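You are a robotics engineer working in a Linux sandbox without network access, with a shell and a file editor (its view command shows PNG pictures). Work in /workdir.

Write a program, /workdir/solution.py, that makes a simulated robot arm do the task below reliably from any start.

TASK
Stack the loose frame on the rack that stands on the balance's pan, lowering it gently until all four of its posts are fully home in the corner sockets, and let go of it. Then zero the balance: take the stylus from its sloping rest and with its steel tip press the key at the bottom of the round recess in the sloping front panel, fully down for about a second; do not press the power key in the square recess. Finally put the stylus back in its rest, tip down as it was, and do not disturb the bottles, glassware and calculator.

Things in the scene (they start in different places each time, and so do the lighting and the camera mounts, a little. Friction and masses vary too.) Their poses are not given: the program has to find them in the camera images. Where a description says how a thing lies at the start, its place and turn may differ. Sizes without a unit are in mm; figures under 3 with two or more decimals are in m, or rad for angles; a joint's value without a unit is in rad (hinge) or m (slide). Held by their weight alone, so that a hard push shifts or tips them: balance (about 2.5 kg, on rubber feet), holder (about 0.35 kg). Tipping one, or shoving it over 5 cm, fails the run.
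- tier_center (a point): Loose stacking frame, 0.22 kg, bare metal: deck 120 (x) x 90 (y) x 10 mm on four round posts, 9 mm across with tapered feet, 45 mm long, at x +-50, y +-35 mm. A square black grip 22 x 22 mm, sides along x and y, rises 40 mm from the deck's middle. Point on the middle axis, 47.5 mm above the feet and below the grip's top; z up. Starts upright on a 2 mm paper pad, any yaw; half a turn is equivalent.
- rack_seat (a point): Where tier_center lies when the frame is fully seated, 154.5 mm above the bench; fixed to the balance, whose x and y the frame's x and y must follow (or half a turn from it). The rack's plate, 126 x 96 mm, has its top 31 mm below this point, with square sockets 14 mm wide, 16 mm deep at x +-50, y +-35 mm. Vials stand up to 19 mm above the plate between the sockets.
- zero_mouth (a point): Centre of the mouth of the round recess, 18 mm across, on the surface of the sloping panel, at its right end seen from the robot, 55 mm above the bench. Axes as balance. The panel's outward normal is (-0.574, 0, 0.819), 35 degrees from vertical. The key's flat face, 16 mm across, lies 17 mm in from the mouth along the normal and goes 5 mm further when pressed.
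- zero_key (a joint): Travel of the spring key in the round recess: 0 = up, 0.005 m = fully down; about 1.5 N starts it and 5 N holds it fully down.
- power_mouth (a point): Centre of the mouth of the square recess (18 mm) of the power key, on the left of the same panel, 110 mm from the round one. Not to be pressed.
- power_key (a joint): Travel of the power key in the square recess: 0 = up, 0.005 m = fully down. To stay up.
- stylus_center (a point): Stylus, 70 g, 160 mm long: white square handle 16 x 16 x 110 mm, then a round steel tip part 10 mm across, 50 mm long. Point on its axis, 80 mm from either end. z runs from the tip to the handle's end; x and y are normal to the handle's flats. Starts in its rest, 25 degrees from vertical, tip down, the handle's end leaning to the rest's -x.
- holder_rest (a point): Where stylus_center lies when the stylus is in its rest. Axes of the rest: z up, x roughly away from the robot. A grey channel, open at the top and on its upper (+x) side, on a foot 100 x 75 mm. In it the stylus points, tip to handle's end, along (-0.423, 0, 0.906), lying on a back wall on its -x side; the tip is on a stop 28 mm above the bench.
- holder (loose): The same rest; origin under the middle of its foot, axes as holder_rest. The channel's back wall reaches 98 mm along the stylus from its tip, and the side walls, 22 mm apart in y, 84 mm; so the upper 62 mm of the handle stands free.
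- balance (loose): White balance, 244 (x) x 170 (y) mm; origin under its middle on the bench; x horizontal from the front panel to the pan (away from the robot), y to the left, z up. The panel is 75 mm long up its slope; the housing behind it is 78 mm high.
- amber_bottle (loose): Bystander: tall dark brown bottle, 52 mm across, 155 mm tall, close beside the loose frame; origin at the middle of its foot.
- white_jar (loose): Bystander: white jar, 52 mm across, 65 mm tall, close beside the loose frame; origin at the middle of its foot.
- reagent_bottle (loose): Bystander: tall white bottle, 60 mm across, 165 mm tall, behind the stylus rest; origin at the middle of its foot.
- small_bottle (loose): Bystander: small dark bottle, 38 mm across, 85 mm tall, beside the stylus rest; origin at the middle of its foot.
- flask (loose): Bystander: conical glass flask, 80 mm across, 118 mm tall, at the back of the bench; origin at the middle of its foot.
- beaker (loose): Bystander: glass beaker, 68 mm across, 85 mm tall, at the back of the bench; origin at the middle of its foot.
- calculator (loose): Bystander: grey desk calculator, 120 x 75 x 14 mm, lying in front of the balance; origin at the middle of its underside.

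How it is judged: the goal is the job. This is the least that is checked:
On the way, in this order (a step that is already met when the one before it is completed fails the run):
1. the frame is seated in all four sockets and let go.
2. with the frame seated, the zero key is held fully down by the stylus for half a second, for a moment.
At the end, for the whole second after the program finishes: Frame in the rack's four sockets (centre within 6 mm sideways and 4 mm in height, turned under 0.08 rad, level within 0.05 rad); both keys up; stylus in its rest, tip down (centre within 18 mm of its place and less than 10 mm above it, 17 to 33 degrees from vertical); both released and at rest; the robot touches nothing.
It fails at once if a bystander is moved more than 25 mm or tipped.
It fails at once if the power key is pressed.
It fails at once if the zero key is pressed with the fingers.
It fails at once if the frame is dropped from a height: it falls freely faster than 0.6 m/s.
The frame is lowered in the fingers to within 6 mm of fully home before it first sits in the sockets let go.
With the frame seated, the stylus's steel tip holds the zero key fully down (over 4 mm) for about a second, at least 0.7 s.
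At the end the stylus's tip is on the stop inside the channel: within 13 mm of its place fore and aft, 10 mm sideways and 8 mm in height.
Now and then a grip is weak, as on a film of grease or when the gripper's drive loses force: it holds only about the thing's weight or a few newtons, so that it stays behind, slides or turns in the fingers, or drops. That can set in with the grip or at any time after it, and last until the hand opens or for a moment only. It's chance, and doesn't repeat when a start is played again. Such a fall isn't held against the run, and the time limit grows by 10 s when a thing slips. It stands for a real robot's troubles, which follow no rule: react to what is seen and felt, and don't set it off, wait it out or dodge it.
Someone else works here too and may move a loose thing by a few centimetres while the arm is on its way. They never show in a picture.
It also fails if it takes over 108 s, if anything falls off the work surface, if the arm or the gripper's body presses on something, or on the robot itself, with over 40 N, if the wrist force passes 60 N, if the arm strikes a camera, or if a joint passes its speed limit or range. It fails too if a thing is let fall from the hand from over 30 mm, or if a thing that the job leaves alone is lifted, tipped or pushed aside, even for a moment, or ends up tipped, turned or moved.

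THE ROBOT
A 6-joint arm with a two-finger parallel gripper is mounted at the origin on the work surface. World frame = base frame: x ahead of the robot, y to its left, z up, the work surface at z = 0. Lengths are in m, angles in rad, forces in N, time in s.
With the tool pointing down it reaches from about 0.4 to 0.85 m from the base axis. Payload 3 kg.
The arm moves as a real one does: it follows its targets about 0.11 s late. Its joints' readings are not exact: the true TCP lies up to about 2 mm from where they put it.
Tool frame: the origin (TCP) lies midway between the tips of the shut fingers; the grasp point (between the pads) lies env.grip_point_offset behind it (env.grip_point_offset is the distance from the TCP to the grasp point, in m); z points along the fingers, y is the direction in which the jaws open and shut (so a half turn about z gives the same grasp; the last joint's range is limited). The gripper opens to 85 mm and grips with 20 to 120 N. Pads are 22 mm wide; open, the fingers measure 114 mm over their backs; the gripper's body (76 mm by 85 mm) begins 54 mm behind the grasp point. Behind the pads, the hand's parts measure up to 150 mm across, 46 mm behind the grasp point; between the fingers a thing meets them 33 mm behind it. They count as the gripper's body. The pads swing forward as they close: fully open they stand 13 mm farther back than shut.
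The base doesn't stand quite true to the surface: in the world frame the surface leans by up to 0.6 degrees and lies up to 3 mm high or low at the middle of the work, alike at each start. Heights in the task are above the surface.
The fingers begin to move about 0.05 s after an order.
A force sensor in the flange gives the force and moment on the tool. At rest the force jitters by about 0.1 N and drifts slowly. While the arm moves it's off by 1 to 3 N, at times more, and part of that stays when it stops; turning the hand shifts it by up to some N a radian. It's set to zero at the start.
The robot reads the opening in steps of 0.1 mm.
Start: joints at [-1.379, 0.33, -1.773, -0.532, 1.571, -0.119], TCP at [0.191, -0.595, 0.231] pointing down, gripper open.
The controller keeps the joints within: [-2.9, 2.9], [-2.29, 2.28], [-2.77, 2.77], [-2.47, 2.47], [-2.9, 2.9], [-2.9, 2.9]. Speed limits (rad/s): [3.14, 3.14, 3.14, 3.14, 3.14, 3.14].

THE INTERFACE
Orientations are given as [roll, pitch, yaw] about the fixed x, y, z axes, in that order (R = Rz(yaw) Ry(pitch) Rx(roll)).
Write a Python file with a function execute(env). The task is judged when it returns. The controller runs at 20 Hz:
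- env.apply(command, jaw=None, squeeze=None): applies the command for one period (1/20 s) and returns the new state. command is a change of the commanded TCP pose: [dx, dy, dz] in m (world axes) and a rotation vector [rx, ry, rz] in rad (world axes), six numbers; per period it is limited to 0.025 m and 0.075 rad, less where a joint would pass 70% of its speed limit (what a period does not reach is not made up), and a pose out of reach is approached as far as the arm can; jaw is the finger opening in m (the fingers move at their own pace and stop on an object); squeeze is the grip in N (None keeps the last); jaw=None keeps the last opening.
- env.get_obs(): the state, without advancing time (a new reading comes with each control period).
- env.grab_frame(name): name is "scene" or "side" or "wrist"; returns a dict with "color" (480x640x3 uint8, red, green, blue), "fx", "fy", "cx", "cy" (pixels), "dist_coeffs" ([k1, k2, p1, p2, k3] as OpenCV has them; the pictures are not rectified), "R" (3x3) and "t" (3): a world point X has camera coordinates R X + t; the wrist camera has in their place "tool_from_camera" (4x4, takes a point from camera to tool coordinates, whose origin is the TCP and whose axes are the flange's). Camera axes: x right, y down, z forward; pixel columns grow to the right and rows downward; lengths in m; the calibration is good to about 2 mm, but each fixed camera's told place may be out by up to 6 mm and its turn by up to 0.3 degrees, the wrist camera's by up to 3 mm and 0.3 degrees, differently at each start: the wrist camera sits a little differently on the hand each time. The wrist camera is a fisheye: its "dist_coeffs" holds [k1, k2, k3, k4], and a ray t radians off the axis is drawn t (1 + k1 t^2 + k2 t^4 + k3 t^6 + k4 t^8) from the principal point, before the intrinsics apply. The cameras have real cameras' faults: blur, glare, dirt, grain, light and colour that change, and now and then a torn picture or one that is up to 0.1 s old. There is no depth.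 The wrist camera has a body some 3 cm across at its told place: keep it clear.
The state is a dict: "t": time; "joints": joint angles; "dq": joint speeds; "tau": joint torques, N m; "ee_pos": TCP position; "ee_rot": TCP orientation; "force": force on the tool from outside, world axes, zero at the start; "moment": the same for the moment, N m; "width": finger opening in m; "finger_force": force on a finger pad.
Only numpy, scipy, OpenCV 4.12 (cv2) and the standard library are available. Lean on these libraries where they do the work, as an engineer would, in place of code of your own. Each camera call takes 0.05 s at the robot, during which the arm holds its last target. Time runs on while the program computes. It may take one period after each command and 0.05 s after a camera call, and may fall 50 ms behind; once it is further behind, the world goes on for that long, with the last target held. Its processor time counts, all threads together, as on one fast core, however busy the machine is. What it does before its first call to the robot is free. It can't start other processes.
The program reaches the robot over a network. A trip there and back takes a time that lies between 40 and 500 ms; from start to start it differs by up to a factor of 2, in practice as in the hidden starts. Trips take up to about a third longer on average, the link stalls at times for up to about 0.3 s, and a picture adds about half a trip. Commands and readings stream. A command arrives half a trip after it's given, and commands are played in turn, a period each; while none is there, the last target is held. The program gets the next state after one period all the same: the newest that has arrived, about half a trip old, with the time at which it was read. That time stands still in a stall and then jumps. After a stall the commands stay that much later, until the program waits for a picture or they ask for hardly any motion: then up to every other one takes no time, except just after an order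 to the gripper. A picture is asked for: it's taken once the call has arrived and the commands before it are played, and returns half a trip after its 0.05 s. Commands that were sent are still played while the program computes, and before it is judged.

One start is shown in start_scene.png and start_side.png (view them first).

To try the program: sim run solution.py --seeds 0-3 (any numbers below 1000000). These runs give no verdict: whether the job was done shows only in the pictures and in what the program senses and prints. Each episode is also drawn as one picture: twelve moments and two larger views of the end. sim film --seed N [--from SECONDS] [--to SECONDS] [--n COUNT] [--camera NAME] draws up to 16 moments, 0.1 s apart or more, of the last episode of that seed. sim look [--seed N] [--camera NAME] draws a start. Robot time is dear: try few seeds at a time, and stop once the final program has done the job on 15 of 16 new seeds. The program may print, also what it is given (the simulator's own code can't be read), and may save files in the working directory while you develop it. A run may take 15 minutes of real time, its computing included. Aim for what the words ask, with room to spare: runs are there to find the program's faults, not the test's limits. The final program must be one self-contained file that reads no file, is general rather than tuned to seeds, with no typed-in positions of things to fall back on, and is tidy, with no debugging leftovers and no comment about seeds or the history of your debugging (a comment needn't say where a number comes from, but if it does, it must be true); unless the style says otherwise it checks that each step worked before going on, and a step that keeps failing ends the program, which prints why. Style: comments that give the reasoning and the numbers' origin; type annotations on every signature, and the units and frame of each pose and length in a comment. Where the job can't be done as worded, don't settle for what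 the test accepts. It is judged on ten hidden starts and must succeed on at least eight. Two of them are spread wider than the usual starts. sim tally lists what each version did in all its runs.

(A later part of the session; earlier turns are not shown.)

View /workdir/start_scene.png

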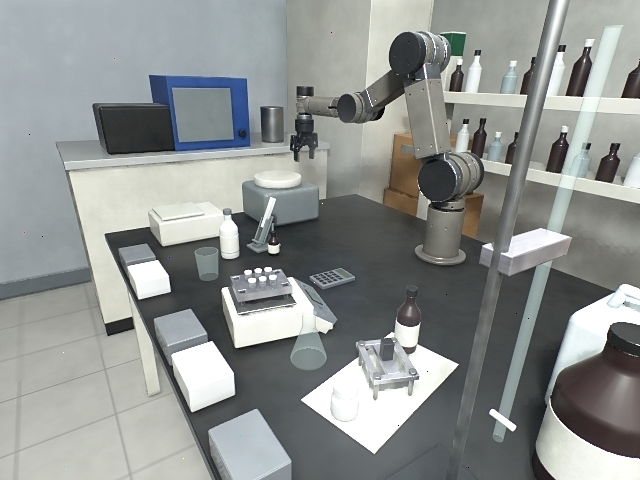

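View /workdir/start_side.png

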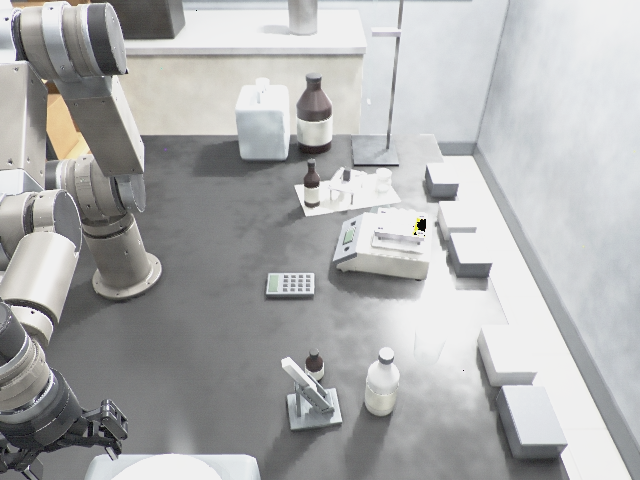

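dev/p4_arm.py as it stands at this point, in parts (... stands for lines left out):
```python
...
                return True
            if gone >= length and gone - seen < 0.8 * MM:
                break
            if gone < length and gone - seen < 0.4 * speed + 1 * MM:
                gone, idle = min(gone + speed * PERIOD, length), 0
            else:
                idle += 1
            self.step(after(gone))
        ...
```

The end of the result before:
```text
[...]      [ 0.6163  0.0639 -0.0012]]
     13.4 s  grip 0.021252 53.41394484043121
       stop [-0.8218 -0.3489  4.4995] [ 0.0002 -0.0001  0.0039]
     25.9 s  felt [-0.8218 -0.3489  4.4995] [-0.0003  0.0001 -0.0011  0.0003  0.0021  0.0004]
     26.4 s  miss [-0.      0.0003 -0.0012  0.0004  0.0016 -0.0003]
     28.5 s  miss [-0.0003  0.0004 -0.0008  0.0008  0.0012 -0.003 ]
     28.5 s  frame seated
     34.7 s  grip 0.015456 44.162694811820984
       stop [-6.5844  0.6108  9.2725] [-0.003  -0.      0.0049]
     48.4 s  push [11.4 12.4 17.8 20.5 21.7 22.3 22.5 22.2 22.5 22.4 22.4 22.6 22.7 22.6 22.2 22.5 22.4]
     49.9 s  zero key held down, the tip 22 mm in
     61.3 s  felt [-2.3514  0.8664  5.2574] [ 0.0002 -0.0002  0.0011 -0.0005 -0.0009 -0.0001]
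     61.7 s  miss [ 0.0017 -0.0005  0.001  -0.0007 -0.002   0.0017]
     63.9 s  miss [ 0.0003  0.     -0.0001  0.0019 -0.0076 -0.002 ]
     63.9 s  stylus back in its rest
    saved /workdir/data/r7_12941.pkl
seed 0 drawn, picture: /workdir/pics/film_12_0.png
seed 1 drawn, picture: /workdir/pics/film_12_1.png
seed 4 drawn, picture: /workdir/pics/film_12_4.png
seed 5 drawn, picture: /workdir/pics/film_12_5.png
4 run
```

```bash
cd /workdir; cat > dev/ff.py <<'E'
import pickle,sys,numpy as np,glob
for r in sys.argv[1:]:
    fr,log=pickle.load(open(glob.glob(f'/workdir/data/r{r}_*')[0],'rb'));last=(-1,-1);print('run',r)
    out=[]
    for o in log:
        v=(o['width']*1e3,o['finger_force'])
        if v[0]<24 and (abs(v[0]-last[0])>.25 or abs(v[1]-last[1])>4): out.append('%.2f:w%.1f,f%.1f'%(o['t'],*v));last=v
    print(' '.join(out))
E
python3 dev/ff.py 5 6 7 8 9 10; grep -A32 '^seed 0: ran' /tmp/o.txt | tail -22; python3 dev/lg.py 10 14.2 16.2; python3 dev/dump.py 10
```

View /tmp/a.png

```text
run 5
13.47:w21.3,f53.7 26.85:w23.6,f0.0 34.12:w17.0,f0.1 34.16:w15.3,f43.8 62.88:w18.9,f0.0
run 6
14.15:w21.3,f53.4 34.80:w23.7,f0.0 43.56:w21.3,f51.6 72.06:w15.5,f42.5 102.83:w22.6,f0.0
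run 7
13.20:w21.7,f16.0 13.25:w21.3,f53.4 14.96:w21.5,f35.4 15.01:w21.7,f23.5 15.06:w21.1,f54.8 34.47:w19.7,f0.0 34.52:w15.5,f44.1 62.08:w20.1,f0.0
run 8
14.29:w21.3,f53.2 28.98:w21.8,f18.5 37.23:w18.4,f0.0 37.27:w15.3,f44.4 37.48:w15.6,f28.4 37.51:w15.9,f9.3 37.57:w15.9,f4.5 38.22:w15.5,f45.2 66.17:w15.9,f11.8 66.22:w22.5,f0.0
run 9
14.56:w21.3,f53.2 29.37:w21.8,f19.8 37.72:w22.4,f0.0 37.77:w15.5,f44.1 68.08:w20.1,f0.0
run 10
14.13:w21.7,f14.1 14.18:w21.3,f54.2 14.43:w21.8,f12.1 14.47:w21.9,f7.7 17.34:w23.2,f0.0 23.30:w21.3,f43.8 23.35:w21.3,f52.4 38.26:w22.6,f0.0 46.66:w18.4,f0.4 46.70:w15.3,f43.6 78.25:w17.7,f0.0
       corr balance 0.48 [ 0.5 -1.3 -0.8  0.1 -0.2  0.3] mount [-0.2 -0.5  0.1  0.8  0.9  0.4]
       track frame 0.36 0.36 [-1.7 -0.1 -3.   0.  -0.1  0. ]
       corr frame 0.36 [-2.7 -0.  -4.3 -0.   0.1 -0. ] mount [-0.4 -0.6 -0.1  1.   1.   0.9]
      5.4 s  bottle [ 0.5231 -0.2916  0.    ] [[-0.0017 -0.0041  1.    ]
     [ 0.6044 -0.1453  0.0001]]
       track frame 0.36 0.36 [ 0.7  1.4 -2.6  0.3 -0.2  0.1]
       corr frame 0.36 [ 0.7  1.4 -2.7  0.3 -0.3  0. ] mount [-0.3 -0.8 -0.2  1.   0.5  1.3]
       track frame 0.38 0.38 [-0.4 -0.1 -2.5  0.3 -0.2  0.4]
       corr frame 0.38 [-0.2  0.2 -2.8  0.6 -0.4  0.2] mount [-0.3 -0.9 -0.4  2.   0.4  1.2]
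       track frame 0.36 0.36 [-0.   0.4 -1.9  0.4 -0.5 -0.1]
       corr frame 0.36 [ 0.1  0.5 -2.   0.4 -0.6 -0.1] mount [-0.3 -1.  -0.6  2.4  0.2  1.2]
     14.3 s  grip 0.021252 54.11364197731018
       held frame 0.1 0.35 [  0.2  -1.8 -14.3  -0.3  -0.1   0. ]
       corr frame 0.35 [0.1 0.1 0.1 0.2 0.2 0.1] mount [-0.2 -1.  -0.6  2.5  0.1  1.5]
     18.0 s  stack the frame: the frame slid in the fingers
       track frame 0.37 0.37 [ 0.  -0.   1.5  0.3 -0.1 -0.1]
       corr frame 0.38 [ 0.1  0.2  1.6  0.5 -0.2 -0.1] mount [-0.2 -1.  -0.3  2.9  0.2  1.6]
       track frame 0.37 0.37 [ 0.6  1.  -2.   0.2 -0.2  0.3]
       corr frame 0.37 [ 0.7  1.  -2.   0.2 -0.3  0.1] mount [-0.2 -1.1 -0.7  2.9  0.2  1.7]
       track frame 0.37 0.37 [ 0.1 -0.  -0.4  0.2 -0.5 -0.2]
       corr frame 0.37 [ 0.2  0.  -0.5  0.2 -0.5 -0.1] mount [-0.2 -1.  -0.8  3.1  0.3  1.7]
     23.4 s  grip 0.021252 52.40595817565918
14.23 [ 391.46 -308.25   63.02] [-0.04  0.31 -0.64] [-8.83 -1.42  7.8 ] [0.27 0.25 0.09] 21.3 54.1
14.28 [ 391.44 -308.28   63.01] [-0.02  0.34 -0.64] [-8.56 -0.84  7.75] [0.42 0.17 0.1 ] 21.3 54.1
14.30 [ 391.43 -308.28   63.01] [-0.02  0.34 -0.64] [-8.39 -0.54  7.7 ] [0.43 0.15 0.09] 21.3 54.1
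14.38 [ 391.41 -308.3    63.  ] [ 0.01  0.36 -0.53] [-8.43 -1.15  5.28] [0.31 0.12 0.05] 21.3 53.9
14.43 [ 391.35 -308.31   62.97] [ 0.06  0.37 -0.04] [-8.53 -2.61 -0.1 ] [0.05 0.2  0.05] 21.8 12.1
14.47 [ 391.33 -308.33   62.97] [0.08 0.39 1.01] [-8.61 -2.41 -0.03] [0.04 0.2  0.05] 21.9 7.7
14.53 [ 391.32 -308.35   62.96] [0.1  0.41 2.76] [-8.89 -2.38  0.11] [0.03 0.21 0.06] 21.9 7.0
14.57 [ 391.31 -308.36   62.97] [0.1  0.42 5.11] [-8.67 -2.45  0.21] [0.03 0.22 0.06] 21.9 6.9
14.62 [ 391.31 -308.36   62.97] [0.11 0.43 7.71] [-8.73 -2.59 -0.37] [0.04 0.21 0.06] 21.9 6.9
14.69 [ 391.3  -308.36   62.96] [ 0.11  0.42 10.06] [-8.84 -2.34 -0.12] [0.04 0.21 0.07] 21.9 6.9
14.74 [ 391.31 -308.38   63.06] [ 0.1   0.44 11.71] [-9.34 -2.15 -1.82] [0.07 0.28 0.06] 21.9 6.9
14.78 [ 391.22 -308.31   63.87] [ 0.19  0.37 11.95] [-9.02 -3.48 -0.27] [-0.21  0.29  0.06] 21.9 6.7
14.83 [ 390.84 -307.9    65.38] [ 0.57 -0.04 10.89] [-10.02  -3.57  -1.12] [-0.24  0.33  0.05] 21.9 6.3
14.88 [ 390.58 -307.61   67.48] [ 0.84 -0.33  8.89] [-9.62 -4.09 -1.38] [-0.26  0.34  0.06] 21.9 5.9
14.93 [ 390.4  -307.42   69.79] [ 1.02 -0.52  6.59] [-9.42 -3.5  -0.94] [-0.25  0.35  0.06] 21.9 5.4
14.98 [ 390.23 -307.24   71.86] [ 1.18 -0.7   4.51] [-10.12  -3.17  -0.88] [-0.25  0.37  0.08] 21.9 5.0
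15.03 [ 390.11 -307.11   73.46] [ 1.3  -0.82  2.92] [-9.59 -3.77 -0.37] [-0.24  0.36  0.06] 21.9 5.5
15.08 [ 390.03 -307.03   74.49] [ 1.38 -0.91  1.88] [-9.98 -3.02 -0.38] [-0.26  0.36  0.07] 21.8 6.7
15.12 [ 389.99 -306.98   74.99] [ 1.43 -0.96  1.38] [-10.08  -3.3   -0.4 ] [-0.24  0.36  0.06] 21.8 6.9
15.59 [ 390.95 -307.99   76.59] [ 0.47  0.05 -0.22] [-9.77 -2.45 -0.59] [0.03 0.34 0.07] 21.8 6.8
15.62 [ 391.   -308.04   76.65] [ 0.42  0.1  -0.27] [-9.09 -1.94 -0.88] [0.03 0.34 0.06] 21.8 6.8
15.69 [ 391.08 -308.13   76.73] [ 0.33  0.19 -0.36] [-9.41 -2.22 -1.06] [0.03 0.32 0.07] 21.8 6.9
15.73 [ 391.12 -308.17   76.77] [ 0.29  0.23 -0.4 ] [-9.11 -1.97 -0.78] [0.04 0.32 0.06] 21.8 6.9
15.78 [ 391.16 -308.21   76.81] [ 0.26  0.27 -0.44] [-8.95 -1.94 -0.92] [0.03 0.33 0.06] 21.8 6.9
15.83 [ 391.18 -308.24   76.84] [ 0.23  0.3  -0.47] [-9.28 -1.83 -0.74] [0.05 0.33 0.07] 21.8 6.9
15.89 [ 391.21 -308.27   76.87] [ 0.2   0.33 -0.49] [-9.23 -2.05 -0.88] [0.04 0.33 0.06] 21.8 6.9
15.94 [ 391.23 -308.28   76.89] [-0.07  0.4  -0.66] [-9.37 -1.66 -0.95] [0.04 0.33 0.07] 21.8 6.9
15.99 [ 391.24 -308.3    76.9 ] [-0.34  0.47 -0.81] [-9.6  -1.92 -0.78] [0.04 0.34 0.07] 21.8 6.9
16.04 [ 391.24 -308.31   76.9 ] [-0.6   0.53 -0.97] [-9.4  -2.13 -0.88] [0.05 0.34 0.07] 21.8 6.9
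16.08 [ 391.25 -308.31   76.91] [-0.87  0.59 -1.12] [-9.42 -2.12 -1.  ] [0.06 0.33 0.06] 21.8 6.9
16.14 [ 391.25 -308.31   76.91] [-1.12  0.65 -1.26] [-9.24 -1.69 -0.83] [0.07 0.33 0.06] 21.8 6.9
16.19 [ 391.25 -308.31   76.91] [-1.23  0.67 -1.32] [-9.07 -1.61 -0.91] [0.06 0.34 0.07] 21.8 6.9
```

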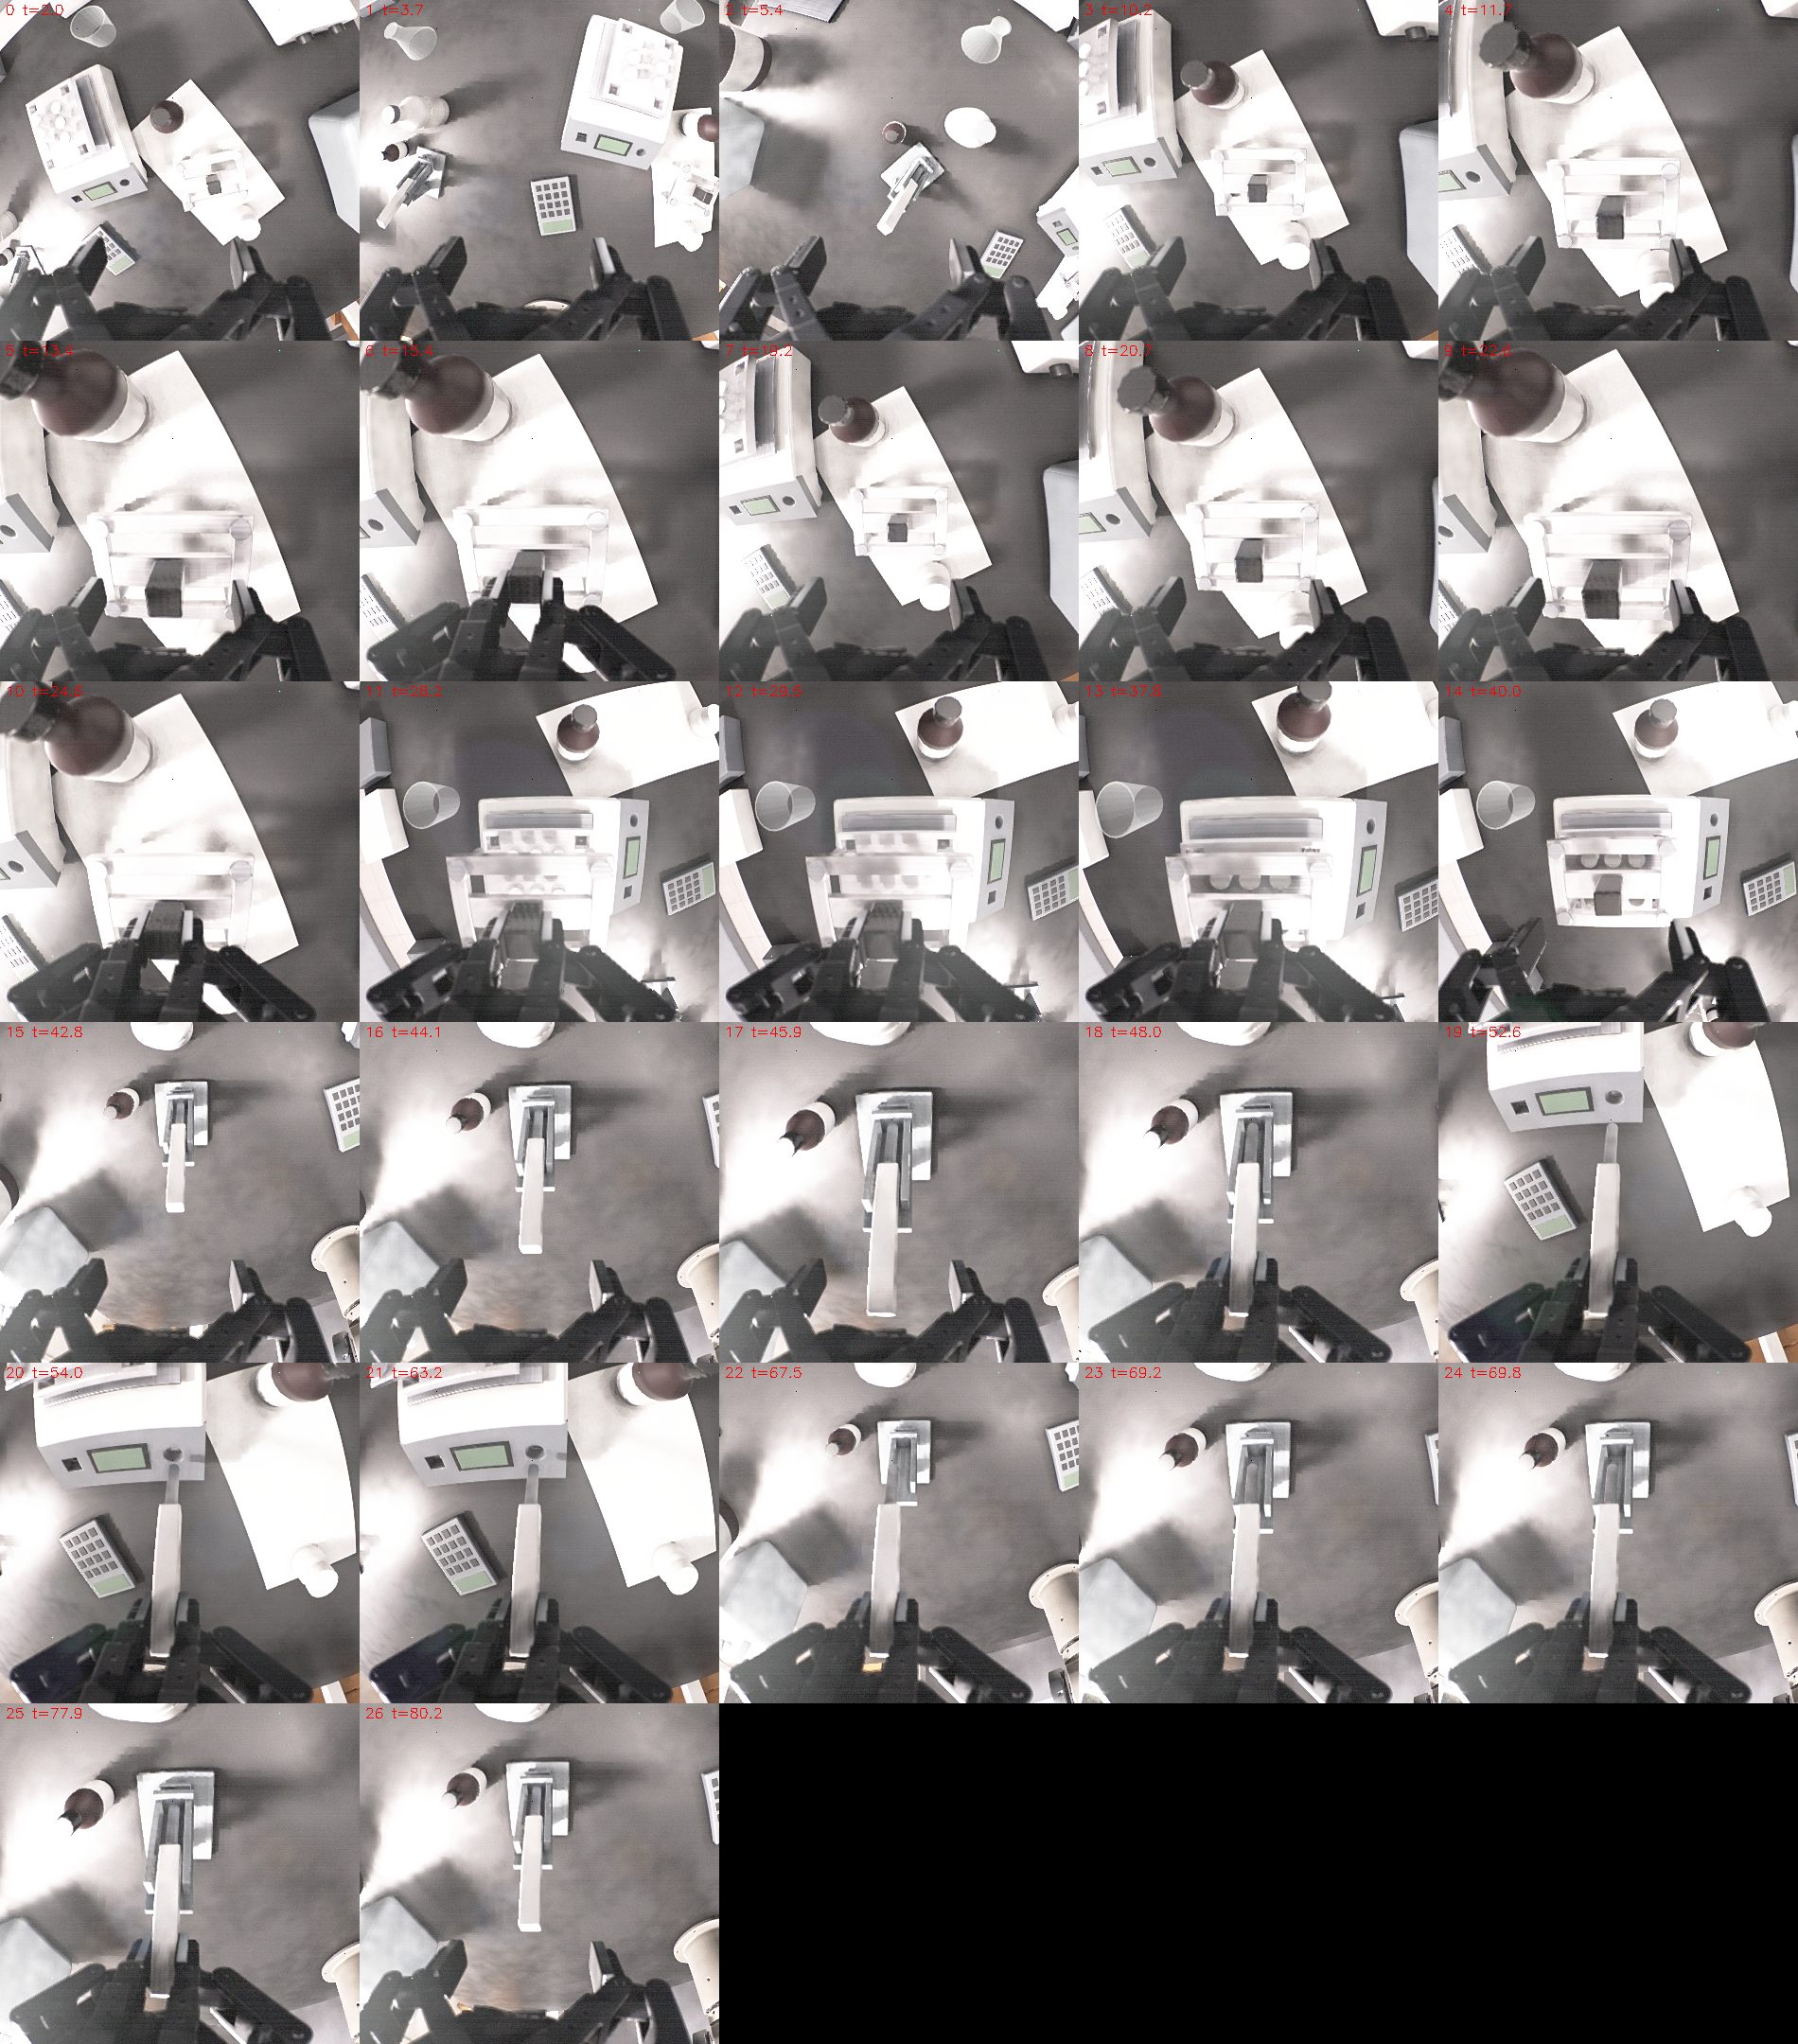

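```bash
cd /workdir/dev; python3 - <<'E'
s=open('p4_arm.py').read()
s=s.replace("                gone, idle = min(gone + speed * PERIOD, length), 0\n","                ease = 1 - 0.8 * np.clip(-force @ direction / limit, 0, 1)  # slower as a spring loads\n                gone, idle = min(gone + ease * speed * PERIOD, length), 0\n")
s=s.replace("gone - seen < 0.4 * speed + 1 * MM","gone - seen < 0.45 * speed + 1 * MM")
open('p4_arm.py','w').write(s)
s=open('p5_scene.py').read()
s=s.replace("    held: bool = False\n","    held: bool = False\n    fallen: bool = False         # then `at` is only where it left the fingers\n")
s=s.replace("thing.at, thing.held = at, False\n","thing.at, thing.held, thing.fallen = at, False, False\n")
s=s.replace("if other is not thing and other.at is not None]","if other is not thing and other.at is not None and not other.fallen]")
open('p5_scene.py','w').write(s)
s=open('p6_job.py').read()
head=s[:s.index("    def look(")]
head=head.replace("        self.grip_width = 0.0                           # m, on the thing now held\n","        self.grip_width, self.squeeze = 0.0, 0.0        # m and N, on the thing now held\n").replace("        self.zeroed = False\n","")
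head=head.replace("BOTTLE_TOP =","CRUISE = 0.23            # TCP height (m) at which the empty hand clears everything\nBOTTLE_TOP =",1)
open('p6_job.py','w').write(head+'''    def look(self, *things: Thing) -> Shot:
        """Take a picture and bring the things up to date; glare or a torn picture gets two more."""
        for _ in range(3):
            shot = self.arm.shoot()
            self.watch_grip()
            unseen = [thing for thing in things if not self.see(thing, shot)]
            if not unseen:
                return shot
        if unseen[0] in (self.scene.frame, self.scene.stylus) and not unseen[0].held:
            unseen[0].fallen = True
        raise Retry(f"lost sight of the {unseen[0].name}")

    def see(self, thing: Thing, shot: Shot) -> bool:
        scene = self.scene
        if thing.held:
            return scene.track_held(thing, shot, self.grasp_point)
        if thing is not scene.stylus:
            return scene.track(thing, shot)
        if self.stylus_in_rest:  # where it has 3 mm of play sideways
            scene.put(thing, scene.rest.at @ STYLUS_AT_REST, spread((1.5, 2, 1.5), (1, 0.7, 0.7)), scene.rest)
        else:
            scene.put(thing, thing.at, spread((3, 3, 3), (2, 2, 1)))
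        return scene.correct(thing, shot) > STYLUS_FOUND

    def look_around(self, place: Array) -> list[Shot]:
        """Two pictures from above, with open fingers, of what lies near `place` (m, world frame)."""
        bearing, radius = np.arctan2(place[1], place[0]), np.clip(np.hypot(*place[:2]) - 0.05, 0.39, 0.7)
        self.arm.set_jaw(OPEN)
        shots = []
        for side in (-1, 1):
            turn = bearing + side * 0.07 / radius
            view = hand_pose((radius * np.cos(turn), radius * np.sin(turn), 0.26), turn)
            self.travel(view, CRUISE, 0.4)
            shots.append(self.scene.aim(self.arm.shoot()))
        return shots

    # ---- handling

    def watch_grip(self) -> None:
        """Raise if the fingers have closed on nothing where they held something."""
        for thing in self.scene.things:
            if thing.held and self.arm.state["width"] < 0.5 * self.grip_width:
                thing.at, thing.held, thing.fallen = self.arm.tool() @ thing.at, False, True
                raise Retry(f"the {thing.name} slipped out of the fingers")

    def grip_is_weak(self) -> bool:
        return bool(self.arm.state["finger_force"] < 0.5 * self.squeeze)

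    def slip_since(self, thing: Thing, before: Array) -> bool:
        """Whether the held thing has left the pose `before` (m, tool frame) by more than the
        camera's error and the pads' closing can explain."""
        change = twist(before, thing.at)
        return bool(abs(change[2]) > 5 * MM or np.linalg.norm(change[3:]) > 6 * DEG)

    def tool_for(self, thing: Thing, at: Array) -> Array:
        """The tool pose that brings the held thing to pose `at` (both m, world frame)."""
        return at @ inverse(thing.at)

    def haul(self, goal: Array, speed: float) -> None:
        """Move the tool to a pose (m, world frame) at `speed` (m/s), minding what it holds."""
        self.arm.move(goal, speed, watch=self.watch_grip)

    def rise(self, height: float, speed: float) -> None:
        """Bring the TCP straight up to at least `height` (m, world frame)."""
        if height > self.arm.target[2, 3] + 1 * MM:
            self.haul(shifted(self.arm.target, (height - self.arm.target[2, 3]) * EZ), speed)

    def travel(self, goal: Array, height: float, speed: float) -> None:
        """To a tool pose (m, world frame); unless it is close by, by way of a TCP `height` (m)."""
        change = twist(self.arm.target, goal)
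        if np.linalg.norm((goal - self.arm.target)[:2, 3]) > 0.03 or np.linalg.norm(change[3:]) > 0.3:
            self.rise(height, speed)
            self.haul(shifted(goal, max(height - goal[2, 3], 0) * EZ), speed)
        self.haul(goal, speed)

    def close_in(self, grasp: Callable[[], Array], hover: float, *things: Thing) -> None:
        """Bring the open fingers to the tool pose `grasp()` (m, world frame), looking from `hover`
        (m) above it and again when there, as the thing may be moved up to the last moment."""
        arm = self.arm
        for count in range(7):
            goal = grasp()
            way, turn = (goal - arm.target)[:3, 3], np.linalg.norm(twist(arm.target, goal)[3:])
            if np.linalg.norm(way[:2]) > 8 * MM or turn > 6 * DEG or way[2] < -hover - 0.02:
                self.rise(goal[2, 3] + hover - 5 * MM, 0.2)
                self.travel(shifted(goal, hover * EZ), CRUISE, 0.4)
            elif abs(way[2]) > 4 * MM:
                arm.move(goal, 0.08)
            elif count > 0:
                if np.linalg.norm(way) > 1.5 * MM or turn > 1.5 * DEG:
                    arm.move(goal, 0.05)
                return
            self.look(*things)
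        raise Retry(f"the {things[-1].name} does not stay where it was seen")

    def close_on(self, thing: Thing, size: float, squeeze: float, play: float) -> None:
        """Grip a thing that is `size` (m) across with `squeeze` (N) and note how it is held;
        closing may shift it by `play` (mm and degrees)."""
        width = self.arm.set_jaw(0.0, squeeze)
        self.say(f"grip {width} {self.arm.state['finger_force']}") #DBG
        if abs(width - size) > 3 * MM:
            self.arm.set_jaw(OPEN)
            raise Retry(f"the fingers closed to {width / MM:.0f} mm, not on the {thing.name}")
        # The pads centre it and square its flats to the tool's y axis.
        at = inverse(self.arm.tool()) @ thing.at
        flat = at[:3, np.abs(at[1, :3]).argmax()]
        at = pose(self.grasp_point, np.cross(flat * np.sign(flat[1]), EY)) @ pose(-self.grasp_point) @ at
        at[1, 3] = 0.0
        self.scene.hold(thing, at, self.grasp_point, play)
        self.grip_width, self.squeeze = width, squeeze

    def try_lift(self, thing: Thing, way: Array) -> None:
        """Lift a thing just gripped by `way` (m, world frame). If the grip does not carry it,
        set it down again and let go."""
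        arm, stood, before = self.arm, self.arm.target @ thing.at, thing.at
        self.haul(shifted(arm.target, way), 0.06)
        self.look(thing)
        if self.grip_is_weak() or self.slip_since(thing, before):
            down = (stood - arm.target @ thing.at)[:3, 3] @ way / (way @ way)
            if down < -0.1:
                arm.feel(shifted(arm.target, max(down, -1) * way), 0.01, arm.force(0), 2.0)
            self.let_go(thing)
            raise Retry(f"the grip on the {thing.name} is weak")

    def let_go(self, thing: Thing) -> None:
        self.scene.put(thing, self.arm.tool() @ thing.at, spread((2, 2, 1.5), (0.5, 0.5, 1.5)))
        self.arm.set_jaw(OPEN)

    def line_up(self, goal: Callable[[], Array], held: Thing, target: Thing) -> None:
        """Go to the tool pose `goal()` (m, world frame) and look, until looking changes nothing."""
        for _ in range(3):
            self.haul(goal(), 0.12)
            self.look(held, target)
            miss = twist(self.arm.target @ held.at, goal() @ held.at)
            if np.linalg.norm(miss[:2]) < 3 * MM and np.linalg.norm(miss[3:]) < 3 * DEG:
                self.haul(goal(), 0.05)
                return
        raise Retry(f"the {held.name} will not stay lined up with the {target.name}")

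    # ---- the frame

    def stack_frame(self) -> None:
        if self.scene.frame.fallen:
            self.find_frame()
        if not self.scene.frame.held:
            self.pick_frame()
        self.seat_frame()

    def find_frame(self) -> None:
        """Find a frame that has fallen and stayed upright: on the bench, the rack or the pan."""
        scene, frame = self.scene, self.scene.frame
        place = frame.at[:3, 3]
        shots = self.look_around(place)
        starts = []
        for height in (PAD / 2, PLATE_TOP - SOCKET_DEPTH, PLATE_TOP):
            starts += scan(shots, frame.model, place[:2] - 0.2, place[:2] + 0.2,
                           np.arange(0, np.pi, 0.06), 3 * MM, 4, pose(height * EZ))
        fit = scene.best_fit(shots, frame.model, starts, spread((6, 6, 3), (2, 2, 3)))
        self.say(f"refound {fit.at[:3,3]} {fit.at[:3,2]} {fit.score}") #DBG
        if fit.score < FOUND:
            raise Failure("the frame has fallen and is not to be seen standing upright")
        scene.put(frame, fit.at, spread((4, 4, 2), (0.7, 0.7, 2)))

    def frame_grasp(self, quarter: int) -> Array:
        """Tool pose (m, world frame) on the frame's grip, turned by `quarter` right angles."""
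        return (self.scene.frame.at @ hand_pose(FRAME_GRASP * EZ, quarter * np.pi / 2)
                @ pose(-self.grasp_point))

    def pick_frame(self) -> None:
        frame = self.scene.frame

        def awkward(quarter: int) -> float:
            """The open hand is 150 mm across its jaws, so they must not point at the bottle."""
            grasp = self.frame_grasp(quarter)
            x, y, _ = np.abs(carry(inverse(grasp), self.bottle))
            gap = np.hypot(max(x - 20 * MM, 0), max(y - 75 * MM, 0)) - 26 * MM
            return abs(joints_for(grasp)[5]) + 100 * max(0.05 - gap, 0) + 10 * (joint_room(grasp) < 0.15)

        quarter = min(range(4), key=awkward)
        self.close_in(lambda: self.frame_grasp(quarter), 55 * MM, frame)
        self.close_on(frame, 22 * MM, 50, play=0.4)
        self.try_lift(frame, 12 * MM * EZ)

    def seat_frame(self) -> None:
        arm, frame, balance = self.arm, self.scene.frame, self.scene.balance
        seat = min((SEAT, SEAT @ pose(turn=np.pi * EZ)),
                   key=lambda at: abs(joints_for(self.tool_for(frame, balance.at @ at))[5]))

        def above(height: float) -> Array:
            """Tool pose (m, world frame) with the feet `height` (m) over the sockets' floor."""
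            return self.tool_for(frame, balance.at @ seat @ pose(height * EZ))

        over_vials = SOCKET_DEPTH + 24 * MM
        # The feet travel above the bottles, and the first look is from that height.
        first = above(BOTTLE_TOP + 5 * MM - seat[2, 3])
        self.travel(first, first[2, 3], 0.25)
        self.look(frame, balance)
        self.line_up(lambda: above(over_vials), frame, balance)
        zero = arm.force(0)
        arm.insert(above(2 * MM), above(-5 * MM), zero, 3.0)
        self.say(f"felt {arm.state['force']-zero} {twist(balance.at @ seat, arm.tool() @ frame.at)}") #DBG
        # Force alone cannot tell home from a slipping grip, so look before letting go.
        shot = self.look(frame, balance)
        miss = twist(balance.at @ seat, shot.tool @ frame.at)
        self.say(f"miss {miss}") #DBG
        if np.abs(miss[:2]).max() > 5 * MM or miss[2] > 4 * MM:
            self.rise(arm.target[2, 3] + max(over_vials - miss[2], 0), 0.08)
            raise Retry(f"the posts stopped {miss[2] / MM:.0f} mm short of home")
        self.let_go(frame)
        self.rise(arm.target[2, 3] + 60 * MM, 0.25)
        self.look(balance, frame)
        miss = twist(balance.at @ seat, frame.at)
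        self.say(f"miss {miss}") #DBG
        if np.abs(miss[:3]).max() > 6 * MM or np.abs(miss[3:]).max() > 0.05:
            raise Retry("the frame does not sit in its sockets")
        self.say("frame seated")

    # ---- the stylus

    def zero_balance(self) -> None:
        self.get_stylus()
        self.press_key()

    def return_stylus(self) -> None:
        rest, stylus = self.scene.rest, self.scene.stylus
        if stylus.fallen:
            self.find_stylus()
        if stylus.held or not self.stylus_in_rest:
            self.get_stylus()
            self.lay_stylus_in_rest()
        self.rise(self.arm.target[2, 3] + 65 * MM, 0.2)
        self.look(rest, stylus)
        self.say(f"miss {twist(rest.at @ STYLUS_AT_REST, stylus.at)}") #DBG
        self.say("stylus back in its rest")

    def stylus_grasp(self, at: Array, angle: float) -> Array:
        """Tool pose (m, world frame) on the handle of a stylus at pose `at` (m, world frame), the
        fingers at `angle` (rad) to its axis."""
        return at @ hand_pose(STYLUS_GRASP * EZ, 0, -angle) @ pose(-self.grasp_point)

    def grip_angle(self) -> float:
        """The arm cannot point along the stylus this near its base, so it holds it at the angle
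        (rad) that leaves the joints room both at the rest and at the key."""
        rest, key = self.scene.rest.at @ STYLUS_AT_REST, self.scene.balance.at @ ZERO_MOUTH
        places = (rest, shifted(rest, 0.17 * EZ), key @ pose(0.045 * EZ), key @ pose(-0.027 * EZ))
        return max(np.array([45, 50, 55, 60, 40, 35]) * DEG,
                   key=lambda angle: min(0.15, *(joint_room(self.stylus_grasp(at, angle)) for at in places)))

    def get_stylus(self) -> None:
        rest, stylus = self.scene.rest, self.scene.stylus
        if stylus.fallen:
            self.find_stylus()
        if stylus.held:
            return
        if not self.stylus_in_rest:
            return self.pick_up_stylus()
        angle = self.grip_angle()
        self.scene.put(stylus, rest.at @ STYLUS_AT_REST, LOOSE)
        self.close_in(lambda: self.stylus_grasp(stylus.at, angle), 60 * MM, rest, stylus)
        # A light grip, so that the stylus slides before a collision can build up much force.
        self.close_on(stylus, 16 * MM, 40, play=2.0)
        self.try_lift(stylus, 12 * MM * EZ)

    def find_stylus(self) -> None:
        raise Failure("todo")

    def pick_up_stylus(self) -> None:
        raise Failure("todo")

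    def carry_stylus(self, goal: Array) -> None:
        """Take the stylus over the bottles to a pose (m, world frame); over the stacked frame
        too if the way passes it."""
        stylus, here = self.scene.stylus, self.arm.target
        tool = self.tool_for(stylus, goal)
        way = np.linspace((here @ stylus.at)[:2, 3], goal[:2, 3], 20)
        near = np.linalg.norm(way - self.scene.balance.at[:2, 3], axis=1).min() < 0.1
        hang = max((tool - goal)[2, 3], (here - here @ stylus.at)[2, 3])
        self.travel(tool, (FRAME_TOP if near else BOTTLE_TOP) + 10 * MM + hang, 0.3)

    def press_key(self) -> None:
        arm, stylus, balance = self.arm, self.scene.stylus, self.scene.balance

        def tip_at(depth: float) -> Array:
            """Tool pose (m, world frame) with the tip `depth` (m) inside the recess."""
            return self.tool_for(stylus, balance.at @ ZERO_MOUTH @ pose(-depth * EZ))

        def check_grip() -> None:
            """A stylus that has shifted will do, if it is held firmly and the key is in reach."""
            reach = min(joint_room(tip_at(depth)) for depth in (-45 * MM, 27 * MM))
            held_at = carry(inverse(stylus.at), self.grasp_point)
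            if self.grip_is_weak() or reach < 0.03 or not 0.1 < held_at[2] < 0.155 or abs(held_at[0]) > 0.013:
                self.lay_stylus_in_rest()
                raise Retry("the stylus needs a new grip")

        check_grip()
        if np.linalg.norm((tip_at(0) - arm.target)[:3, 3]) > 0.05:
            self.carry_stylus(balance.at @ ZERO_MOUTH @ pose(45 * MM * EZ))
        self.look(stylus, balance)
        check_grip()
        self.line_up(lambda: tip_at(-12 * MM), stylus, balance)
        before, normal, zero = stylus.at, (balance.at @ PANEL)[:3, 2], arm.force(0)
        # The key meets the tip at 17 mm and its spring takes 5 N, so 6.5 N means its stop.
        pressed = (arm.insert(tip_at(18 * MM), tip_at(27 * MM), zero, 6.5)
                   and self.keep_pressed(normal, zero))
        depth = -(inverse(balance.at @ ZERO_MOUTH) @ arm.tool() @ stylus.at)[2, 3]
        self.haul(shifted(arm.target, (depth + 25 * MM) * normal), 0.1)
        shot = self.look(stylus, balance)
        # Full force at the key's depth, without the stylus having been pushed back in the fingers.
        if not pressed or depth - max(twist(before, stylus.at)[2], 0) < 18 * MM:
            raise Retry(f"the key did not go fully down (tip {depth / MM:.0f} mm in)")
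        self.say(f"zero key held down, the tip {depth / MM:.0f} mm in")

    def keep_pressed(self, normal: Array, zero: Array) -> bool:
        """Hold the key on its stop; False if the force lets up. `normal`: the panel's (world
        axes); `zero`: the force reading when free (N). The readings are a trip behind the
        commands, so the key is down for a trip longer than they show: about a second."""
        arm, began, pushes = self.arm, self.arm.state["t"], []
        while arm.state["t"] - began < max(0.85 - arm.trip, 0.5):
            pushes.append((arm.state["force"] - zero) @ normal)
            arm.step(arm.target)
        self.say(f"push {np.round(pushes,1)}") #DBG
        return bool(min(pushes) > 4.5)  # the spring alone gives 4.3 N at 4 mm

    def lay_stylus_in_rest(self) -> None:
        """Lower the held stylus into the channel until its tip is on the stop, and let go."""
        arm, rest, stylus = self.arm, self.scene.rest, self.scene.stylus

        def place(lean: float, height: float) -> Array:
            """Pose (m, world frame) of the stylus leaning back by `lean` (rad), its round tip
            `height` (m) above its place on the stop and just off the back wall."""
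            centre = carry(STYLUS_AT_REST, (1.5 * MM, 0, 5 * MM)) + height * EZ
            return rest.at @ pose(centre, -lean * EY) @ pose(-5 * MM * EZ)

        def full_lean() -> float:
            """The rest's 25 degrees; less if the stylus has turned so that the arm cannot."""
            return max(np.arange(25, 9, -3) * DEG, key=lambda lean: min(
                0.05, *(joint_room(self.tool_for(stylus, place(lean, h))) for h in (-5 * MM, 0.1, 0.16))))

        def lean_now() -> float:
            axis = (inverse(rest.at) @ arm.target @ stylus.at)[:3, 2]
            return float(np.arctan2(-axis[0], axis[2]))

        def entry(height: float) -> Array:
            """In a weak grip the stylus hangs as it likes, so it has to go in that way."""
            lean = np.clip(lean_now(), 0, full_lean()) if self.grip_is_weak() else full_lean()
            return place(lean, height)

        self.carry_stylus(entry(0.1))
        self.look(stylus, rest)
        self.line_up(lambda: self.tool_for(stylus, entry(0.03)), stylus, rest)
        zero, near, far = arm.force(0), entry(2.5 * MM), entry(-5 * MM)
        if not arm.feel(self.tool_for(stylus, near), 0.014, zero, 2.5):
            arm.feel(self.tool_for(stylus, far), 0.004, zero, 1.5)
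        self.say(f"felt {arm.state['force']-zero} {twist(place(25*DEG,0), arm.tool() @ stylus.at)}") #DBG
        self.look(stylus, rest)
        miss = (arm.target @ stylus.at - place(lean_now(), 0))[:3, 3]
        self.say(f"miss {miss} {lean_now()/DEG}") #DBG
        if np.abs(miss).max() > 7 * MM:
            self.rise(arm.target[2, 3] + 0.1 - miss[2], 0.1)
            raise Retry("the stylus stopped short of its place")
        if lean_now() < full_lean() - 5 * DEG:  # tip it back about its tip; it falls the last bit
            for lean in np.linspace(lean_now(), full_lean() - 2 * DEG, 4)[1:]:
                self.haul(shifted(self.tool_for(stylus, place(lean, 0)), miss), 0.06)
        self.let_go(stylus)
        self.stylus_in_rest = True

    def run(self) -> None:
        self.survey()
        self.persist("stack the frame", self.stack_frame)
        self.persist("zero the balance", self.zero_balance)
        self.persist("put the stylus back", self.return_stylus)


def execute(env: Any) -> None:
    cv2.setNumThreads(1)
    job = Job(env)
    try:
        job.run()
    except Failure as reason:
        job.say(f"giving up: {reason}")
''')
s=open('p6_job.py').read()
s=s.replace("BOTTLE_TOP =","FRAME_TOP = 202 * MM     # of the stacked frame, above the bench\nSTYLUS_FOUND = 0.35      # its outline is simple, so clutter fits it better than other things\nBOTTLE_TOP =",1)
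s=s.replace("world frame\n\n    def say","world frame\n        self.stylus_in_rest = True                      # where it was last left or found\n\n    def say",1)
open('p6_job.py','w').write(s)
s=open('p5_scene.py').read().replace("@dataclass\nclass Thing","@dataclass(eq=False)\nclass Thing")
open('p5_scene.py','w').write(s)
E
sh build.sh; cd ..; sim run dev/run.py --seeds 6-11 > /tmp/o.txt; grep -v '   corr\|   track\|   held\|^     \[' /tmp/o.txt; python3 dev/ff.py 11 12 13 14 15 16
```

```text
seed 6: ran (63.54 s, 4.86 s of it while the program computed)
  peaks (forces smoothed over 0.04 s; joint_speed as a share of its limit): {'wrist_N': 8.2, 'joint_speed': 0.5}
  printed:
      5.7 s  balance [ 0.611  -0.0345  0.0017] -0.06 0.56
      5.7 s  frame [0.456  0.4201 0.005 ] 1.58 0.40
      5.7 s  stylus rest [ 0.5232 -0.2587 -0.0003] 0.23 0.43
      5.7 s  bottle [0.5632 0.4022 0.    ] [[-0.0013 -0.0036  1.    ]
     12.4 s  grip 0.021252 53.66274833679199
       stop [-1.1048 -0.2345  4.6371] [ 0.0002 -0.0002  0.0036]
     26.2 s  felt [-1.1048 -0.2345  4.6371] [ 0.0003 -0.0003 -0.0014 -0.002  -0.0009  0.0012]
     26.6 s  miss [ 0.0004 -0.0006 -0.0015 -0.0036 -0.0015 -0.0002]
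     28.8 s  miss [-0.0001 -0.0001 -0.0008  0.0016 -0.0002  0.0049]
     28.8 s  frame seated
     34.7 s  grip 0.015318 43.70872735977173
       stop [-4.0499  0.5223  6.0621] [-0.0027 -0.0001  0.0044]
     49.5 s  push [7.3 8.4 9.1 9.2 9.4 9.  9.  9.1 9.  9.5 9.3 9.2 9.1 8.9 9. ]
     50.9 s  zero key held down, the tip 22 mm in
     59.4 s  felt [-1.3969  0.8239  4.3247] [ 0.0006 -0.0006  0.001  -0.0008 -0.0013  0.0004]
     59.9 s  miss [-0.0003  0.0001  0.0009] 25.018396466913423
     62.1 s  miss [-0.     -0.0001 -0.      0.0002  0.0016 -0.0107]
     62.1 s  stylus back in its rest
    saved /workdir/data/r12_20582.pkl
seed 7: ran (67.34 s, 4.81 s of it while the program computed)
  peaks (forces smoothed over 0.04 s; joint_speed as a share of its limit): {'wrist_N': 11.67, 'joint_speed': 0.51}
  printed:
      5.5 s  balance [0.7012 0.0831 0.001 ] -0.12 0.54
      5.5 s  frame [ 0.4179 -0.2521  0.0028] 1.52 0.42
      5.5 s  stylus rest [ 0.5897  0.3691 -0.    ] -0.16 0.39
      5.5 s  bottle [ 0.5383 -0.233   0.    ] [[-0.0007 -0.0029  1.    ]
     13.6 s  grip 0.021252 53.02747428417206
       stop [-0.7057  0.0645  4.0996] [ 0.0002 -0.0008  0.0058]
     26.9 s  felt [-0.7057  0.0645  4.0996] [-0.0004  0.0007  0.0008 -0.0013  0.0011 -0.001 ]
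     27.5 s  miss [-0.0006  0.0006  0.0005 -0.0001  0.0019 -0.0009]
     29.9 s  miss [-0.0001  0.0012  0.0008  0.0042  0.0025 -0.0012]
     29.9 s  frame seated
     35.7 s  grip 0.015456 43.55000138282776
       stop [-4.1558  1.0732  7.0928] [-0.0029  0.0002  0.0047]
     50.4 s  push [ 8.2  8.9 10.3 11.1 12.1 11.8 11.7 12.  11.9 11.9 11.8 12.2 11.9 11.7]
     52.0 s  zero key held down, the tip 22 mm in
     62.7 s  felt [-1.7825 -0.2866  7.0564] [ 0.0015  0.0002  0.0023  0.001  -0.0016 -0.0009]
     63.4 s  miss [ 0.0001 -0.0001  0.0016] 25.04521095188841
     65.8 s  miss [ 0.0001  0.0007  0.0005  0.0036  0.008  -0.006 ]
     65.8 s  stylus back in its rest
    saved /workdir/data/r14_20583.pkl
seed 8: ran (64.02 s, 4.84 s of it while the program computed)
  peaks (forces smoothed over 0.04 s; joint_speed as a share of its limit): {'wrist_N': 11.54, 'joint_speed': 0.47}
  printed:
      5.4 s  balance [0.5672 0.0045 0.0007] 0.12 0.63
      5.4 s  frame [0.3934 0.3506 0.0031] 2.48 0.49
      5.4 s  stylus rest [ 0.4417 -0.3538 -0.0024] -0.17 0.53
      5.4 s  bottle [0.5272 0.3481 0.    ] [[-0.0003 -0.0017  1.    ]
     12.8 s  grip 0.021252 54.44083571434021
       stop [-0.2804 -0.3462  4.6405] [ 0.0002 -0.0004  0.0036]
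     26.6 s  felt [-0.2804 -0.3462  4.6405] [-0.0003  0.0004 -0.0014 -0.0001  0.0022 -0.0013]
     27.2 s  miss [-0.0007  0.0011 -0.0014  0.0007  0.0038 -0.001 ]
     29.4 s  miss [ 0.0007  0.0019 -0.0023  0.0021 -0.0033 -0.0018]
     29.4 s  frame seated
     34.8 s  grip 0.015318 43.52500319480896
       stop [-4.5358 -0.2607  6.4166] [-0.0027 -0.0006  0.0045]
     49.2 s  push [ 7.9  8.6  9.7 11.2 12.1 12.2 12.4 12.3 12.4 12.1 12.1 12.3 12.2 12. ]
     50.7 s  zero key held down, the tip 22 mm in
     59.7 s  felt [-1.6198  0.827   5.3098] [ 0.001  -0.0001  0.0009 -0.0005 -0.002  -0.0005]
     60.2 s  miss [-0.0004  0.0002  0.0002] 24.893128717617408
     62.5 s  miss [ 0.0001  0.0001  0.0002  0.0023  0.0048 -0.0112]
     62.5 s  stylus back in its rest
    saved /workdir/data/r13_20586.pkl
seed 9: ran (62.43 s, 4.56 s of it while the program computed)
  peaks (forces smoothed over 0.04 s; joint_speed as a share of its limit): {'wrist_N': 10.79, 'joint_speed': 0.5}
  printed:
      5.3 s  balance [ 0.5652 -0.0988 -0.0004] 0.12 0.53
      5.3 s  frame [0.4286 0.4146 0.002 ] 2.51 0.51
      5.3 s  stylus rest [ 0.4782 -0.3106 -0.0009] -0.31 0.53
      5.3 s  bottle [0.5423 0.3746 0.    ] [[-0.     -0.0025  1.    ]
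     12.3 s  grip 0.021252 53.75771999359131
       stop [-1.0764  0.5103  4.6247] [ 0.0002 -0.0002  0.0035]
     26.7 s  felt [-1.0764  0.5103  4.6247] [-0.0003  0.0002 -0.0015  0.0004  0.002  -0.0006]
     27.3 s  miss [-0.0002  0.0005 -0.0018  0.0002  0.0017 -0.0003]
     29.4 s  miss [ 0.0001  0.0004 -0.0019 -0.0017  0.0004 -0.0024]
     29.4 s  frame seated
     34.5 s  grip 0.015318 43.701092004776
       stop [-3.7653 -0.2433  7.4518] [-0.003  -0.0006  0.0047]
     48.2 s  push [ 8.3  9.2 10.4 11.  10.9 10.6 10.6 10.9 10.9 10.9 10.7 10.7 10.7 10.8]
     49.7 s  zero key held down, the tip 21 mm in
     58.1 s  felt [-1.298   0.2427  4.6671] [ 0.001  -0.0003  0.0011 -0.0002 -0.0018 -0.0001]
     58.6 s  miss [-0.0004  0.0001  0.0004] 25.05901742455178
     60.9 s  miss [ 0.0001 -0.0001 -0.0002  0.0043 -0.0039 -0.0047]
     60.9 s  stylus back in its rest
    saved /workdir/data/r11_20584.pkl
seed 10: ran (71.75 s, 5.13 s of it while the program computed)
  peaks (forces smoothed over 0.04 s; joint_speed as a share of its limit): {'wrist_N': 12.51, 'joint_speed': 0.49}
  printed:
      5.4 s  balance [ 0.6468 -0.0365 -0.0001] -0.15 0.63
      5.4 s  frame [ 0.549  -0.2964  0.0003] 2.41 0.43
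      5.4 s  stylus rest [0.5095 0.2893 0.0003] -0.11 0.51
      5.4 s  bottle [ 0.6632 -0.2779  0.    ] [[-0.0022 -0.0048  1.    ]
     13.5 s  grip 0.021252 53.14980447292328
       stop [-1.0414  0.227   5.1004] [ 0.0002 -0.0006  0.0046]
     27.1 s  felt [-1.0414  0.227   5.1004] [ 0.0004 -0.0006 -0.0004 -0.0009 -0.001  -0.0006]
     27.6 s  miss [ 0.0005 -0.0006 -0.0006 -0.001  -0.002  -0.002 ]
     29.8 s  miss [ 0.0003 -0.0002 -0.0001  0.0009 -0.002  -0.0054]
     29.8 s  frame seated
     35.6 s  grip 0.015456 43.29096972942352
     39.6 s  zero the balance: the grip on the stylus is weak
     41.0 s  grip 0.015456 43.64630341529846
       stop [-4.2781  1.5508  7.1372] [-0.0029  0.0001  0.0047]
     55.4 s  push [ 8.4 10.2 11.3 12.7 13.  13.  12.7 12.8 13.  12.7 12.8 13.  12.6 13.2]
     56.9 s  zero key held down, the tip 22 mm in
     67.4 s  felt [-1.6842 -0.1926  4.8272] [ 0.0009 -0.0003  0.0016  0.0004 -0.0015  0.001 ]
     68.0 s  miss [-0.0001 -0.0001  0.0009] 24.963739794369395
     70.3 s  miss [-0.0001  0.0006  0.0002  0.003  -0.     -0.0024]
     70.3 s  stylus back in its rest
    saved /workdir/data/r16_24897.pkl
seed 11: ran (63.08 s, 4.7 s of it while the program computed)
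  peaks (forces smoothed over 0.04 s; joint_speed as a share of its limit): {'wrist_N': 13.33, 'joint_speed': 0.43}
  printed:
      5.4 s  balance [ 0.563  -0.1263 -0.0016] -0.21 0.48
      5.4 s  frame [0.3944 0.3015 0.0013] 0.06 0.48
      5.4 s  stylus rest [ 0.5222 -0.4081 -0.0013] 0.01 0.40
      5.4 s  bottle [0.519  0.2756 0.    ] [[ 0.0011 -0.0001  1.    ]
     12.0 s  grip 0.021252 53.78815233707428
       stop [-0.9866 -0.3352  4.6657] [0.0003 0.0001 0.0033]
     26.0 s  felt [-0.9866 -0.3352  4.6657] [ 0.0004  0.0001 -0.0017  0.0002 -0.002  -0.0003]
     26.6 s  miss [ 0.0005 -0.0001 -0.0015 -0.0003 -0.003   0.0002]
     28.8 s  miss [-0.0004 -0.0009 -0.0018 -0.0013  0.0016 -0.0009]
     28.8 s  frame seated
     34.1 s  grip 0.015318 43.70418906211853
       stop [-6.4178  1.1217  7.8494] [-0.0027  0.0003  0.0045]
     48.3 s  push [10.2 10.8 11.6 12.6 13.4 13.5 13.8 13.6 13.9 13.9 13.5 13.9 13.5 13.7]
     49.8 s  zero key held down, the tip 22 mm in
     58.7 s  felt [-1.374  -0.1716  4.3659] [ 0.0008 -0.0002  0.0015  0.0002 -0.0011  0.0008]
     59.3 s  miss [-0.0002 -0.0002  0.0008] 24.842242836124676
     61.6 s  miss [ 0.0004  0.      0.0003  0.0078 -0.0011 -0.0082]
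     61.6 s  stylus back in its rest
    saved /workdir/data/r15_24955.pkl
seed 6 drawn, picture: /workdir/pics/film_18_6.png
seed 7 drawn, picture: /workdir/pics/film_18_7.png
seed 8 drawn, picture: /workdir/pics/film_18_8.png
seed 9 drawn, picture: /workdir/pics/film_18_9.png
seed 10 drawn, picture: /workdir/pics/film_18_10.png
seed 11 drawn, picture: /workdir/pics/film_18_11.png
6 run
run 11
12.05:w21.3,f53.5 27.69:w21.8,f18.3 34.26:w23.7,f0.0 34.31:w15.7,f6.5 34.34:w15.3,f43.8 59.00:w18.9,f0.0
run 12
12.07:w22.9,f0.8 12.14:w21.3,f53.7 34.52:w19.7,f0.0 34.58:w15.3,f43.7 60.24:w21.3,f0.0
run 13
12.61:w21.3,f54.6 34.59:w21.0,f0.0 34.65:w15.3,f43.5 60.62:w22.5,f0.0
run 14
13.35:w22.9,f3.5 13.42:w21.3,f53.0 28.12:w23.6,f0.0 35.47:w19.7,f0.0 35.56:w15.5,f43.6 63.80:w15.9,f11.6 63.84:w21.3,f0.0
run 15
11.83:w21.7,f15.6 11.87:w21.3,f53.8 33.91:w19.7,f0.0 33.97:w15.3,f43.8 59.68:w21.3,f0.0
run 16
13.32:w21.7,f14.5 13.38:w21.3,f53.3 35.34:w22.4,f0.0 35.38:w15.7,f6.3 35.42:w15.5,f43.7 35.63:w15.7,f21.3 35.68:w15.9,f13.3 38.87:w16.3,f0.0 38.92:w22.9,f0.0 40.88:w18.4,f0.0 40.90:w15.5,f43.5 68.36:w18.9,f0.0
```

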